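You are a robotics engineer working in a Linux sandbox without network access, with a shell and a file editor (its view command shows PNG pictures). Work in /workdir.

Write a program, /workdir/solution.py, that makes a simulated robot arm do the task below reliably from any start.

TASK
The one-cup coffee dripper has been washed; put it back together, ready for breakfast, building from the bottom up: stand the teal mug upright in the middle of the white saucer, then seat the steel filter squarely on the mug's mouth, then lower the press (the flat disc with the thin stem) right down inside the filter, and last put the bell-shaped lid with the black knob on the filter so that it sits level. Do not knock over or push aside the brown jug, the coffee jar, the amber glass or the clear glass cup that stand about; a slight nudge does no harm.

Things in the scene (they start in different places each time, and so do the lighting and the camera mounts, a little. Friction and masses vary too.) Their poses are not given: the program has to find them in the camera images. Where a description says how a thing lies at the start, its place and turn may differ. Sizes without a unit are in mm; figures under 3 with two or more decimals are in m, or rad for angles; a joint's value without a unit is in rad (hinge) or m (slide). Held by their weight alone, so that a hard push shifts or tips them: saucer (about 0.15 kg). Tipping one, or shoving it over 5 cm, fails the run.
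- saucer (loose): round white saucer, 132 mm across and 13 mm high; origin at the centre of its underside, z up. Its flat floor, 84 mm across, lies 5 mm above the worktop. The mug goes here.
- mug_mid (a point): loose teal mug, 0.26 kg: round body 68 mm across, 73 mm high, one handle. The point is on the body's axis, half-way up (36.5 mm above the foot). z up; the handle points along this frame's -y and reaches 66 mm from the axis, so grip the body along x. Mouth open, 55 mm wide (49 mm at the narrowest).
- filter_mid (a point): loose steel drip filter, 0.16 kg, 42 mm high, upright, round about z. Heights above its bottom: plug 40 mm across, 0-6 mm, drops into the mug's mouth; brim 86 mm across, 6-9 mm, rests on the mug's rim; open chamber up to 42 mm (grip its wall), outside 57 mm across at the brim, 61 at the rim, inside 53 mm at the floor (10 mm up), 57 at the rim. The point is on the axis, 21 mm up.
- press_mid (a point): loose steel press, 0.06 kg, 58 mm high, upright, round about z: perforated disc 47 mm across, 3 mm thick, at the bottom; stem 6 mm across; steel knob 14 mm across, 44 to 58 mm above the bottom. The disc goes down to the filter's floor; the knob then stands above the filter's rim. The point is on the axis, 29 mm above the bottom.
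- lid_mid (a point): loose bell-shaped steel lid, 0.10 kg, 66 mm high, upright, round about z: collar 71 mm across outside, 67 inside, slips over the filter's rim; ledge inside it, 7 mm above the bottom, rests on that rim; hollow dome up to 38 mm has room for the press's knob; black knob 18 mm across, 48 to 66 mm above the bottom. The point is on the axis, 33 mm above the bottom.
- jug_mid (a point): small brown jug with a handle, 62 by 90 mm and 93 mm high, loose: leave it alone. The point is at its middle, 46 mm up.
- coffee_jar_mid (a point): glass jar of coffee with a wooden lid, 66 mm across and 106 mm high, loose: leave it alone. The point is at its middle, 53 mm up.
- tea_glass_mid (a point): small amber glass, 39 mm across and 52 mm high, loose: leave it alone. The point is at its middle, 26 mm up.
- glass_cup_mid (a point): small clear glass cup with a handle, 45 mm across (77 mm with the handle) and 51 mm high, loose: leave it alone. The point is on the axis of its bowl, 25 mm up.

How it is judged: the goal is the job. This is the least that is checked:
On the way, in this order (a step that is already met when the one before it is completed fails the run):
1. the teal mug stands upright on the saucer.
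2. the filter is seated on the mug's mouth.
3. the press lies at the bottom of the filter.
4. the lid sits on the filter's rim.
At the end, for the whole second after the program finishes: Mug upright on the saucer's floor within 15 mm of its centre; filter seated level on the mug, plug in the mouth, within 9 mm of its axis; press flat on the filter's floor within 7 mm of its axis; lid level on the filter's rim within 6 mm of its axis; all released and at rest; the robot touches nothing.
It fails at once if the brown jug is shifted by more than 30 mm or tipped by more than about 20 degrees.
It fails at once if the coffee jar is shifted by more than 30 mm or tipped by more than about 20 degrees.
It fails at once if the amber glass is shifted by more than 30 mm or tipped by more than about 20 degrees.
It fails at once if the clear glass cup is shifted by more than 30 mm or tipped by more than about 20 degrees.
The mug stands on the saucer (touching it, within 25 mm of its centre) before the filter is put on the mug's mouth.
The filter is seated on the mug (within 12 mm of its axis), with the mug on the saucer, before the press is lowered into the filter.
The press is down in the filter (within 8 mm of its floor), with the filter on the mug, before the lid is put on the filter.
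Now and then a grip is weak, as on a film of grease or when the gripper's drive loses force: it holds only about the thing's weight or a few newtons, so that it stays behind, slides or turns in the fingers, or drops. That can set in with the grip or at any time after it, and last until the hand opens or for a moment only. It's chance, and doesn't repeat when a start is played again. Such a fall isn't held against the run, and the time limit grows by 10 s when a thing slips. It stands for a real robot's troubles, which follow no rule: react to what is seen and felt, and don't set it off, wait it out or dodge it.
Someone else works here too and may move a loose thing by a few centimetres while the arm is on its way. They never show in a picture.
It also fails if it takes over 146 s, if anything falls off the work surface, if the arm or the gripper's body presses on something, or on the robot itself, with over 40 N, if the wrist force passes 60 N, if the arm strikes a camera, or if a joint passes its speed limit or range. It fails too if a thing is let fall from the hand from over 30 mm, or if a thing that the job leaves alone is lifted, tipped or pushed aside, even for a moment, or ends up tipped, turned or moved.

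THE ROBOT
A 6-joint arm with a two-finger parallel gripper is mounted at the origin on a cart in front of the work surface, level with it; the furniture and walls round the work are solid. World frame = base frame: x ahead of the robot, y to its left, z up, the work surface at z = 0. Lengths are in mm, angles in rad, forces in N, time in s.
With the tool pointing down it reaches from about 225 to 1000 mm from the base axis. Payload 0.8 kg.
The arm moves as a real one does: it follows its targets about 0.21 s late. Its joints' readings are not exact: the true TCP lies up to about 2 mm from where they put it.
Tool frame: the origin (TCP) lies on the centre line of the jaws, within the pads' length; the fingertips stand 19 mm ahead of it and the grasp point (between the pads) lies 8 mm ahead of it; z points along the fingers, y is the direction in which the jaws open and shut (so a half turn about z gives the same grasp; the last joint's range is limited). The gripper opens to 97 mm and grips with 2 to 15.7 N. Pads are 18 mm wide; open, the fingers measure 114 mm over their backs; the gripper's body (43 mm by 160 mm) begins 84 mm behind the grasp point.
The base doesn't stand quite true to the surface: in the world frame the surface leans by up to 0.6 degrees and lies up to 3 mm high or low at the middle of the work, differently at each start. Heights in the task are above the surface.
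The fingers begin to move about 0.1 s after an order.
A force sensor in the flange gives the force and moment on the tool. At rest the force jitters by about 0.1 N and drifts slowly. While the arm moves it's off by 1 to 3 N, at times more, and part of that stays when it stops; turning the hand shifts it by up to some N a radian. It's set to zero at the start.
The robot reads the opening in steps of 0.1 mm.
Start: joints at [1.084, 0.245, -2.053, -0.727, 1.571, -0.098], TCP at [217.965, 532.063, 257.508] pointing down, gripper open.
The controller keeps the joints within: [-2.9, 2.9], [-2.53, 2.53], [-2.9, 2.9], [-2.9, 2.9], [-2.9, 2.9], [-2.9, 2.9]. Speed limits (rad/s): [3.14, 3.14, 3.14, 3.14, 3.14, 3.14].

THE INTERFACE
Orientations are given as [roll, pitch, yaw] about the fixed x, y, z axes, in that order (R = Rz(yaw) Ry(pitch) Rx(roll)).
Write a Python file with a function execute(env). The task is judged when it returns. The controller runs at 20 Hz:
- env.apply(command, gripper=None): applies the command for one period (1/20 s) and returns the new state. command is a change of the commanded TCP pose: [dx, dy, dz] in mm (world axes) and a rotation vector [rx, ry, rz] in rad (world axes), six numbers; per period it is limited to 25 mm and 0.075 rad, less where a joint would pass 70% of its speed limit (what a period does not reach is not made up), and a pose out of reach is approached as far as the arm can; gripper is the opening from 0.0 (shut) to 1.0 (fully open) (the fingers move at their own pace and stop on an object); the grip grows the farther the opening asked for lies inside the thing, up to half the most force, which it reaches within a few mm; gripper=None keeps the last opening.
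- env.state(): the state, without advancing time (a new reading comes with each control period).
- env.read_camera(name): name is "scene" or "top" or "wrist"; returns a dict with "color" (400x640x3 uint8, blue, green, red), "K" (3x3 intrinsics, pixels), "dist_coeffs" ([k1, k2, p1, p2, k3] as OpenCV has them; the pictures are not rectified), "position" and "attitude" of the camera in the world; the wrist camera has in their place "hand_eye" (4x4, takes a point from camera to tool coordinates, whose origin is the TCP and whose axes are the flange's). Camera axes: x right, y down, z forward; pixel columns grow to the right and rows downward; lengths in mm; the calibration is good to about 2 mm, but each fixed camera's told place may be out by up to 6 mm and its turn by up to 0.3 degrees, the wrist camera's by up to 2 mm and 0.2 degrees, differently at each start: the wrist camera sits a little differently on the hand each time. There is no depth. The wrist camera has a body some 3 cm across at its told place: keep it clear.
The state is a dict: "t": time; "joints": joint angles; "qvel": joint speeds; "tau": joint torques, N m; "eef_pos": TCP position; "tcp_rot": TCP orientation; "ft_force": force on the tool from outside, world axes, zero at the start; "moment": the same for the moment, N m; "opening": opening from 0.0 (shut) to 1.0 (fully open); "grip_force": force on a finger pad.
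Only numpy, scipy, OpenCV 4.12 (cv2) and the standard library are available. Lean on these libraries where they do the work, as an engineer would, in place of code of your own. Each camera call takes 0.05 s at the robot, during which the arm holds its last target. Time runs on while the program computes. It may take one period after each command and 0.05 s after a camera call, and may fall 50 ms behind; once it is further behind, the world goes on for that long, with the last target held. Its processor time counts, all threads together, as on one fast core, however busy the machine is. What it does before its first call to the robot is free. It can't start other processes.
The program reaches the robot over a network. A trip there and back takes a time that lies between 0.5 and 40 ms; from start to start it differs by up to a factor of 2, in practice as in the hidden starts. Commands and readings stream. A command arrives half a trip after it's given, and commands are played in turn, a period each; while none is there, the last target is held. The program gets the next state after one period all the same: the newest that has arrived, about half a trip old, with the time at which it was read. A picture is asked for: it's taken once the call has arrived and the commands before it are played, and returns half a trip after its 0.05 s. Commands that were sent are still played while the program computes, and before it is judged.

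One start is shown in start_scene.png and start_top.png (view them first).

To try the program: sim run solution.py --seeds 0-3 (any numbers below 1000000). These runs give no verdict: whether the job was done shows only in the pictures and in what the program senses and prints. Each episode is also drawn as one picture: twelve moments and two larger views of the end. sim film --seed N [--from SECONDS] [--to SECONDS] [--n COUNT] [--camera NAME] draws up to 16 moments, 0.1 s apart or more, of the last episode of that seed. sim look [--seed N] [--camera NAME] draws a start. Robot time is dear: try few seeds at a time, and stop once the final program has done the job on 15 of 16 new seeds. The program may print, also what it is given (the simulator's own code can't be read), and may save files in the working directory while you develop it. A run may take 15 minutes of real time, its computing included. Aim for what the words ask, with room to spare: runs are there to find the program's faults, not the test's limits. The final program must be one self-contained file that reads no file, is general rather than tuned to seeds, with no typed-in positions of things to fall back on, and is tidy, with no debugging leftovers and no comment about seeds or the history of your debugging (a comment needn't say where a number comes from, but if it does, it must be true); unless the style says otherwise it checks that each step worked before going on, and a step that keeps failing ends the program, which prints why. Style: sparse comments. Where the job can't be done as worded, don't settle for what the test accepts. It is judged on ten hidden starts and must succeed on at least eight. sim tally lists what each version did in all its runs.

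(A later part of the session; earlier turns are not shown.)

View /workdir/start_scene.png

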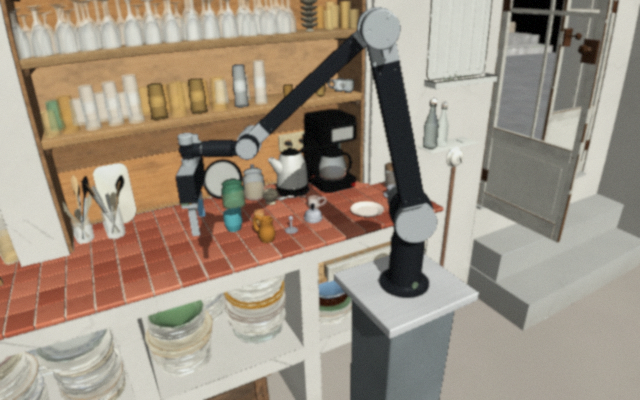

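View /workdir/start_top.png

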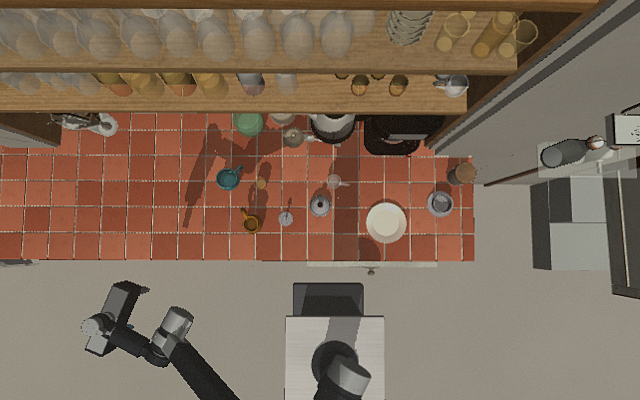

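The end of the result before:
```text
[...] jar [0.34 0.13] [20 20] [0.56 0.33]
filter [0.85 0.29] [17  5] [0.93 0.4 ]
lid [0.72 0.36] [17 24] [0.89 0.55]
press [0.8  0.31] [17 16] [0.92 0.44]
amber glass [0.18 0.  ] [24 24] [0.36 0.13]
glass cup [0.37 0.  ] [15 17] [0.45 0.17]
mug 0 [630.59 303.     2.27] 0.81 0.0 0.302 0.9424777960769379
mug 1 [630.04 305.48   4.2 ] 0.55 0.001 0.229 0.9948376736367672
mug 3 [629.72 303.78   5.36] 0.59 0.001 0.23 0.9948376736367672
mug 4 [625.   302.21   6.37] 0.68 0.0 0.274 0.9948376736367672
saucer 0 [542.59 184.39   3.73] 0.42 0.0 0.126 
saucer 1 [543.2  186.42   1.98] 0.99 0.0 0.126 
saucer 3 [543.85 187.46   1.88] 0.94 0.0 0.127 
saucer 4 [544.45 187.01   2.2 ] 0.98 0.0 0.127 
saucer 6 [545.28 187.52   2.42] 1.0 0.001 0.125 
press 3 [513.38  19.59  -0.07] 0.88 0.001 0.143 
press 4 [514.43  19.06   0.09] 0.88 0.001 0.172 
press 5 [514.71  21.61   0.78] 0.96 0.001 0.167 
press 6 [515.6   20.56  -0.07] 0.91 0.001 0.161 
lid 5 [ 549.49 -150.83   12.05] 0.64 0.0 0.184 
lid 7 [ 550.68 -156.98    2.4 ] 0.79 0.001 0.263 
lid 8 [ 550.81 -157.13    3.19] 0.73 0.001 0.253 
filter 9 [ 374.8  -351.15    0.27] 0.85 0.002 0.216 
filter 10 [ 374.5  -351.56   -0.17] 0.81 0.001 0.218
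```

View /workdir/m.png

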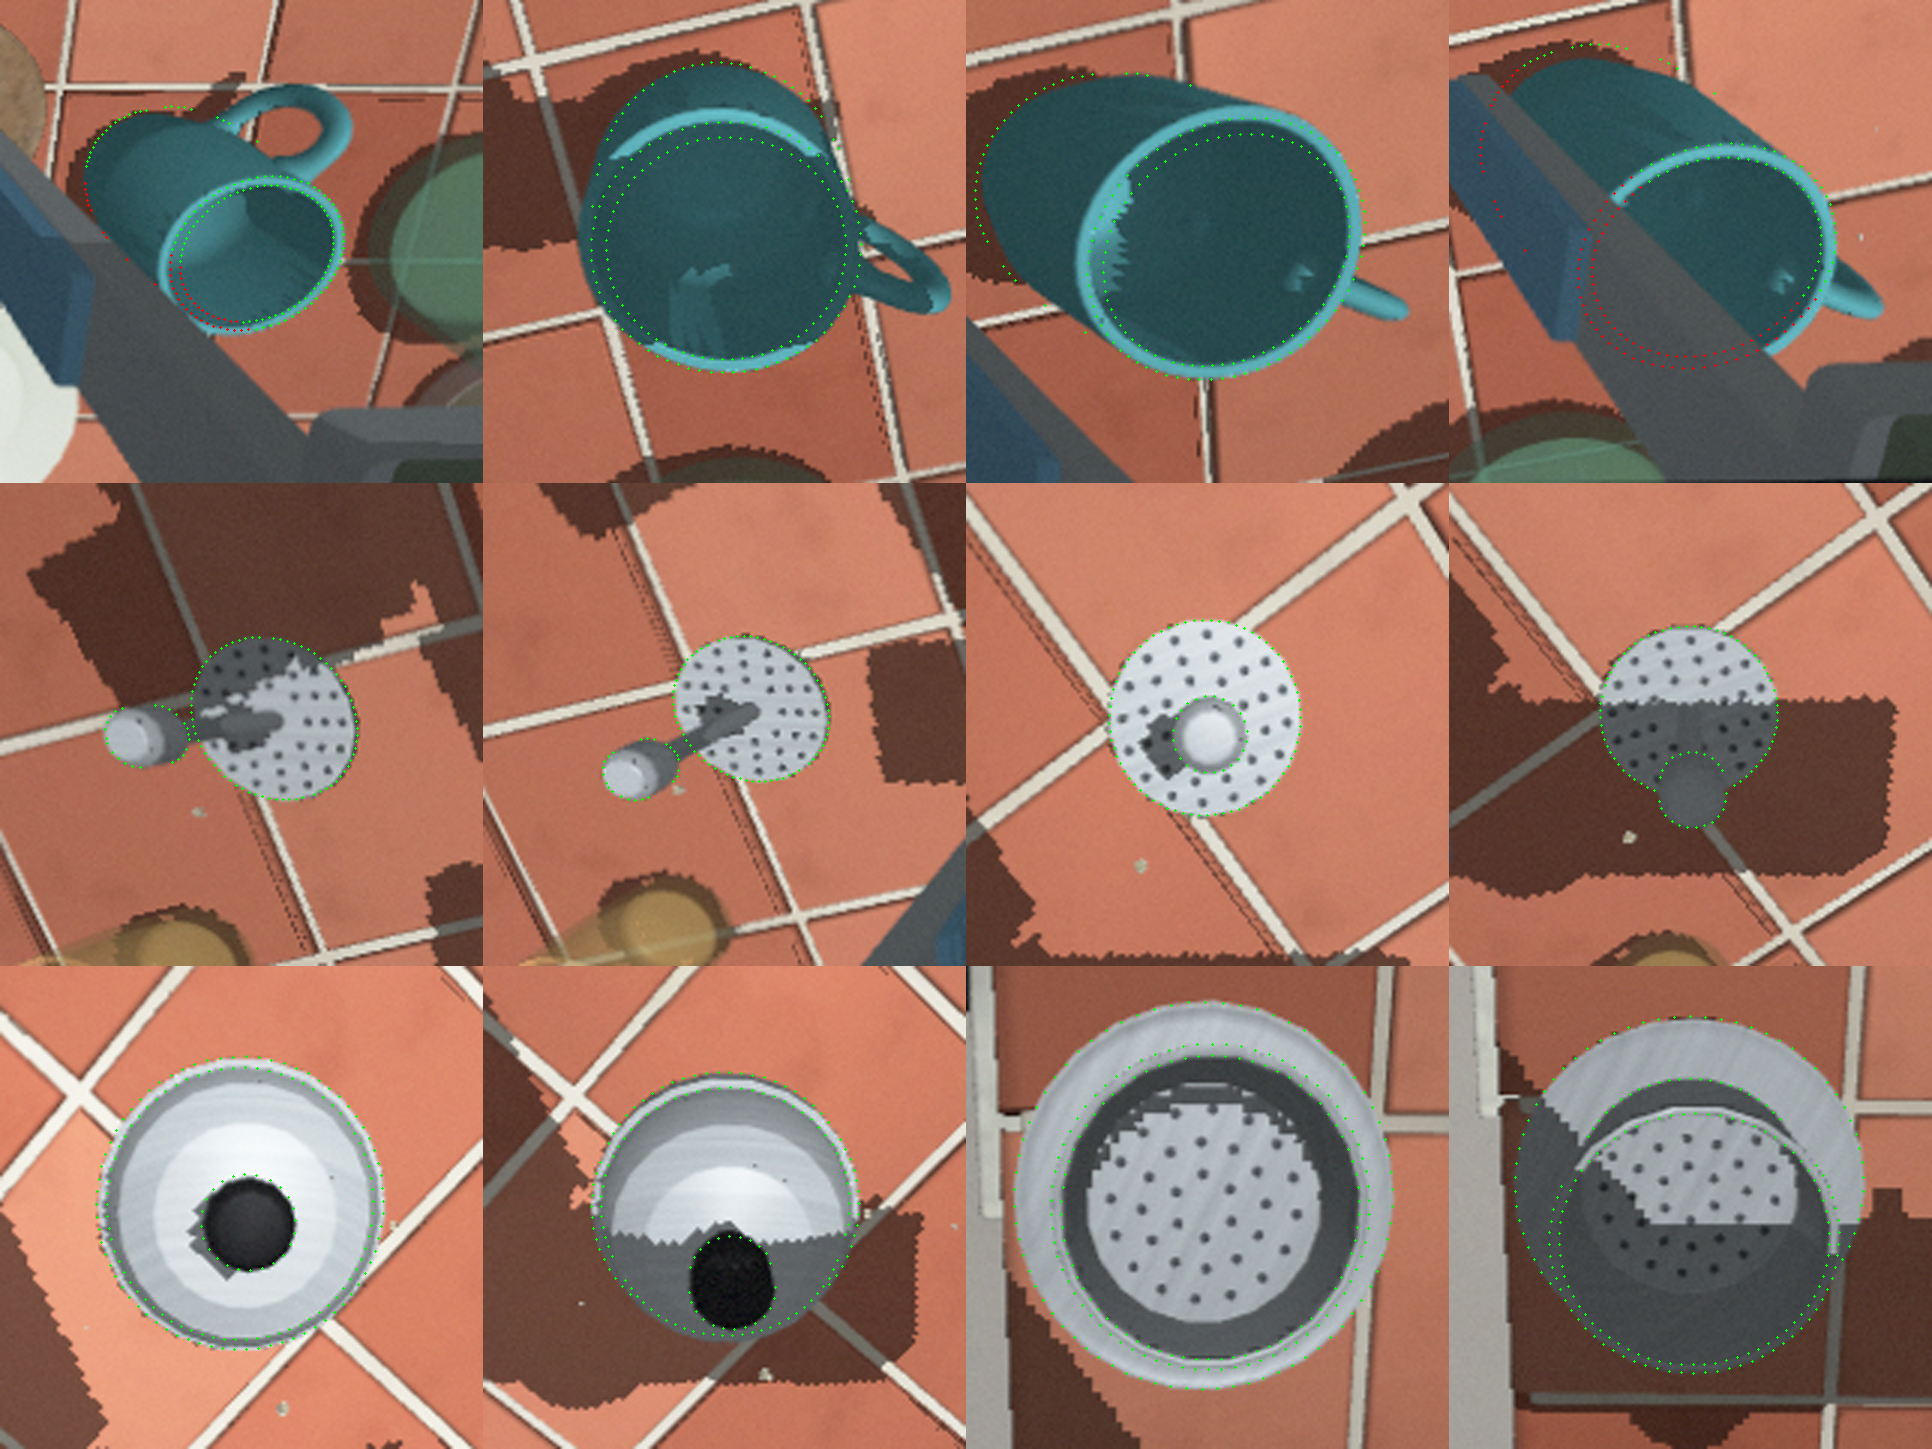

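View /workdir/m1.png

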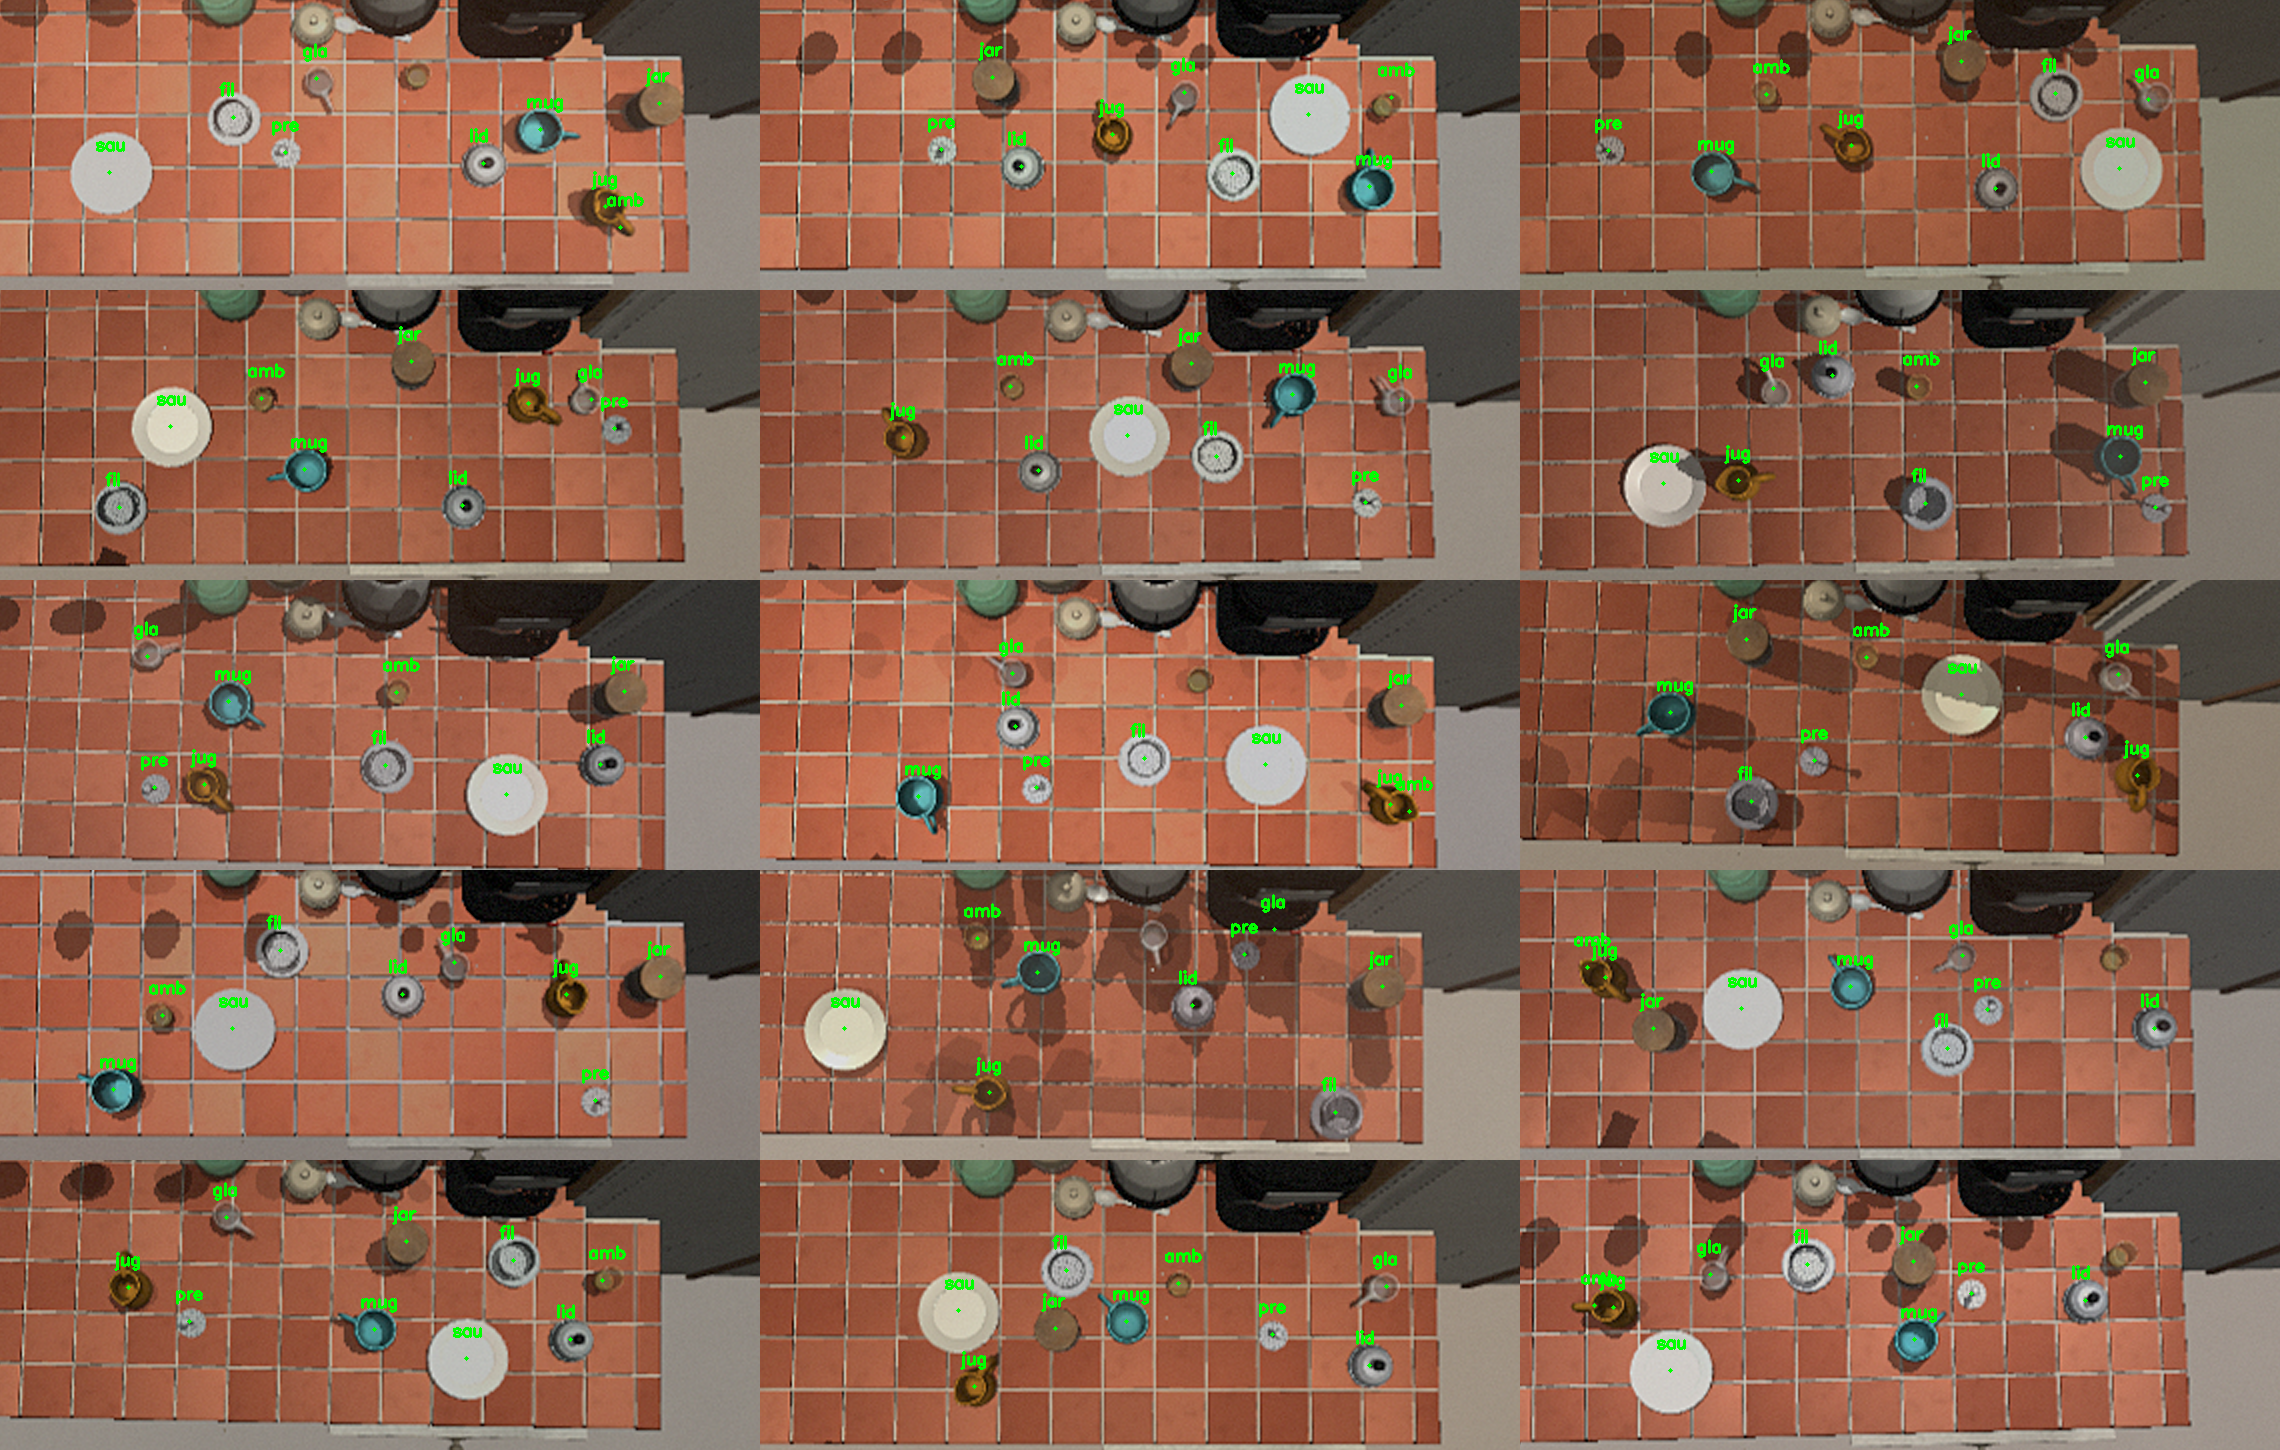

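```bash
cd /workdir; cat > t3.py <<'E'
from part_vision import *
import pickle,glob
np.set_printoptions(precision=2,suppress=True,linewidth=200)
out,log=pickle.load(open('d/p1.pkl','rb'))
V=[wrist_view(o[2],o[1]) for o in out]
import dataclasses as dc
for ro,ri in [(32,29),(33,30),(33.5,30),(34,31)]:
  k=dc.replace(KINDS['mug'],solids=(((ro,73),),),rims=((ri,73),));KINDS['x']=k
  print(ro,ri,[(f.position,round(f.support,2)) for f in [fit_outline(V[i],'x',np.array([629,304,2.]),6,0) for i in (0,1,3,4)]])
def carve(i,c,pred,H):
    v=V[i];r=np.arange(2,40,.25);a=unit(np.linspace(0,6.283,90));res=[]
    for h in H:
        P=np.dstack([r[:,None,None]*a,np.full((len(r),90),h)])+c;uv=v.project(P)
        bad=(~pred(sample(v.image,uv)))&v.shows(uv);res.append(r[np.argmax(bad.sum(1)>3)])
    return np.array(res)
H=np.arange(0,74,6);print(H)
for i in (0,1,3,4):
    f=fit_outline(V[i],'x',np.array([629,304,2.]),6,0)
    print(carve(i,f.position,lambda m:m[...,1]>m[...,2]*.85,H))
for f in sorted(glob.glob('d/top_*')):
    c=pickle.load(open(f,'rb'))['top']
    v=View(c,rotation(c['attitude']),c['position']);P=Plan(v);w={};s=f[6:8]+' tile '+str(np.median(P.tint[P.counter],0))
    for n in KINDS:
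        p,sc=P.find(n,w);w[n]=p
        if n in('mug','jug','jar','amber glass','glass cup','saucer'):
            k=KINDS[n].disc;q=P.eye[:2]+(p-P.eye[:2])*P.eye[2]/(P.eye[2]-k[1]);s+=' '+n[:3]+str(np.median(P.tint[np.linalg.norm(P.xy-q,axis=-1)<k[0]-3],0))
    print(s)
E
python3 t3.py
```

```text
32 29 [(array([619.64, 307.85,  13.98]), np.float64(0.84)), (array([627.55, 304.23,   4.17]), np.float64(0.63)), (array([628.52, 303.85,   2.54]), np.float64(0.73)), (array([627.95, 302.96,   3.87]), np.float64(0.87))]
33 30 [(array([626.77, 302.11,   4.55]), np.float64(0.85)), (array([629.17, 304.16,   2.08]), np.float64(0.61)), (array([631.28, 306.83,  -2.17]), np.float64(0.69)), (array([632.41, 305.58,  -1.23]), np.float64(0.88))]
33.5 30 [(array([627.34, 301.7 ,   4.05]), np.float64(0.83)), (array([629.97, 304.08,   0.4 ]), np.float64(0.64)), (array([631.89, 307.66,  -3.21]), np.float64(0.67)), (array([635.18, 308.02,  -5.03]), np.float64(0.87))]
34 31 [(array([633.35, 296.96,  -3.89]), np.float64(0.84)), (array([630.9 , 303.3 ,  -0.77]), np.float64(0.57)), (array([625.9 , 300.62,   7.36]), np.float64(0.53)), (array([636.66, 308.01,  -6.06]), np.float64(0.87))]
[ 0  6 12 18 24 30 36 42 48 54 60 66 72]
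[28.   30.75 32.25 33.75 36.5  37.25 36.25 36.   36.25 37.5  37.75 37.   32.25]
[30.   31.25 32.25 33.5  34.5  34.75 34.75 34.5  34.5  34.5  34.5  33.75 31.75]
[23.   25.75 27.75 29.25 30.75 32.   32.75 32.75 32.25 32.   31.75 31.75 31.5 ]
[28.75 30.75 32.25 33.75 35.   36.25 36.25 36.   35.75 35.5  35.25 35.25 34.75]
00 tile [0.2  0.07] sau[0.   0.03] mug[-0.18 -0.01] jug[0.16 0.22] jar[0.08 0.08] amb[0.11 0.12] gla[0.05 0.03]
01 tile [0.2  0.08] sau[0.   0.03] mug[-0.18 -0.  ] jug[0.17 0.23] jar[0.09 0.09] amb[0.1  0.12] gla[0.05 0.03]
02 tile [0.21 0.09] sau[0.01 0.04] mug[-0.17  0.01] jug[0.18 0.23] jar[0.1 0.1] amb[0.12 0.14] gla[0.09 0.05]
03 tile [0.2  0.07] sau[0.01 0.02] mug[-0.18 -0.01] jug[0.16 0.22] jar[0.09 0.08] amb[0.11 0.11] gla[0.05 0.02]
04 tile [0.2  0.08] sau[-0.01  0.  ] mug[-0.18 -0.01] jug[0.17 0.23] jar[0.09 0.09] amb[0.06 0.12] gla[0.06 0.02]
05 tile [0.2  0.08] sau[-0.01 -0.  ] mug[-0.17  0.  ] jug[0.18 0.24] jar[0.1  0.09] amb[0.07 0.11] gla[0.05 0.02]
06 tile [0.19 0.07] sau[0.01 0.  ] mug[-0.12 -0.01] jug[0.16 0.18] jar[0.09 0.08] amb[0.16 0.16] gla[0.06 0.02]
07 tile [0.2  0.07] sau[0.   0.01] mug[-0.18 -0.01] jug[0.17 0.23] jar[0.09 0.09] amb[0.06 0.14] gla[0.05 0.02]
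08 tile [0.21 0.09] sau[-0.01 -0.01] mug[-0.17  0.02] jug[0.19 0.24] jar[0.11 0.1 ] amb[0.17 0.12] gla[0.05 0.02]
09 tile [0.2  0.08] sau[0.   0.01] mug[-0.18 -0.  ] jug[0.17 0.24] jar[0.09 0.09] amb[0.07 0.11] gla[0.06 0.02]
10 tile [0.2  0.07] sau[0.01 0.02] mug[-0.12  0.  ] jug[0.17 0.18] jar[0.09 0.09] amb[0.14 0.12] gla[0.07 0.03]
11 tile [0.2  0.07] sau[0.01 0.03] mug[-0.17 -0.01] jug[0.17 0.21] jar[0.09 0.08] amb[0.13 0.12] gla[0.06 0.03]
12 tile [0.2  0.07] sau[0.   0.01] mug[-0.18 -0.01] jug[0.17 0.23] jar[0.08 0.08] amb[0.08 0.12] gla[0.07 0.03]
13 tile [0.19 0.07] sau[0.   0.02] mug[-0.13 -0.  ] jug[0.16 0.18] jar[0.09 0.08] amb[0.09 0.11] gla[0.07 0.03]
14 tile [0.21 0.07] sau[0.01 0.03] mug[-0.17 -0.  ] jug[0.17 0.22] jar[0.09 0.09] amb[0.13 0.13] gla[0.06 0.03]
15 tile [0.19 0.07] sau[0.01 0.01] mug[-0.09  0.01] jug[0.15 0.15] jar[0.09 0.09] amb[0.15 0.14] gla[0.07 0.03]
16 tile [0.2  0.08] sau[-0.  0.] mug[-0.18 -0.  ] jug[0.17 0.24] jar[0.09 0.09] amb[0.16 0.1 ] gla[0.05 0.03]
17 tile [0.22 0.09] sau[0.   0.03] mug[-0.11  0.02] jug[0.19 0.21] jar[0.11 0.1 ] amb[0.1  0.13] gla[0.06 0.04]
18 tile [0.2  0.08] sau[0.01 0.03] mug[-0.18  0.  ] jug[0.17 0.23] jar[0.09 0.09] amb[0.12 0.13] gla[0.06 0.04]
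19 tile [0.2  0.07] sau[0.   0.02] mug[-0.18 -0.01] jug[0.17 0.18] jar[0.09 0.09] amb[0.11 0.12] gla[0.06 0.03]
20 tile [0.19 0.07] sau[0.02 0.02] mug[-0.01  0.02] jug[0.16 0.22] jar[0.09 0.07] amb[0.12 0.13] gla[0.05 0.03]
21 tile [0.19 0.07] sau[0.   0.01] mug[-0.1  -0.01] jug[0.16 0.16] jar[0.08 0.08] amb[0.09 0.12] gla[0.06 0.03]
22 tile [0.21 0.08] sau[-0. -0.] mug[-0.17 -0.  ] jug[0.18 0.23] jar[0.1  0.09] amb[0.18 0.22] gla[0.05 0.02]
23 tile [0.21 0.08] sau[0.02 0.05] mug[-0.17  0.01] jug[0.18 0.23] jar[0.1 0.1] amb[0.13 0.14] gla[0.07 0.04]
24 tile [0.18 0.07] sau[0. 0.] mug[-0.16 -0.01] jug[0.17 0.23] jar[0.09 0.08] amb[0.06 0.11] gla[0.06 0.02]
25 tile [0.19 0.07] sau[0.01 0.04] mug[-0.06  0.01] jug[0.15 0.15] jar[0.09 0.08] amb[0.12 0.12] gla[0.12 0.06]
26 tile [0.19 0.07] sau[0. 0.] mug[-0.15 -0.01] jug[0.16 0.2 ] jar[0.08 0.08] amb[0.16 0.2 ] gla[0.06 0.02]
27 tile [0.2  0.08] sau[-0.    0.01] mug[-0.18 -0.  ] jug[0.17 0.24] jar[0.09 0.09] amb[0.07 0.14] gla[0.04 0.02]
28 tile [0.21 0.08] sau[0.01 0.04] mug[-0.18  0.  ] jug[0.18 0.23] jar[0.09 0.09] amb[0.11 0.12] gla[0.07 0.04]
29 tile [0.19 0.06] sau[0.01 0.01] mug[-0.18 -0.02] jug[0.16 0.22] jar[0.08 0.08] amb[0.16 0.21] gla[0.05 0.02]
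```

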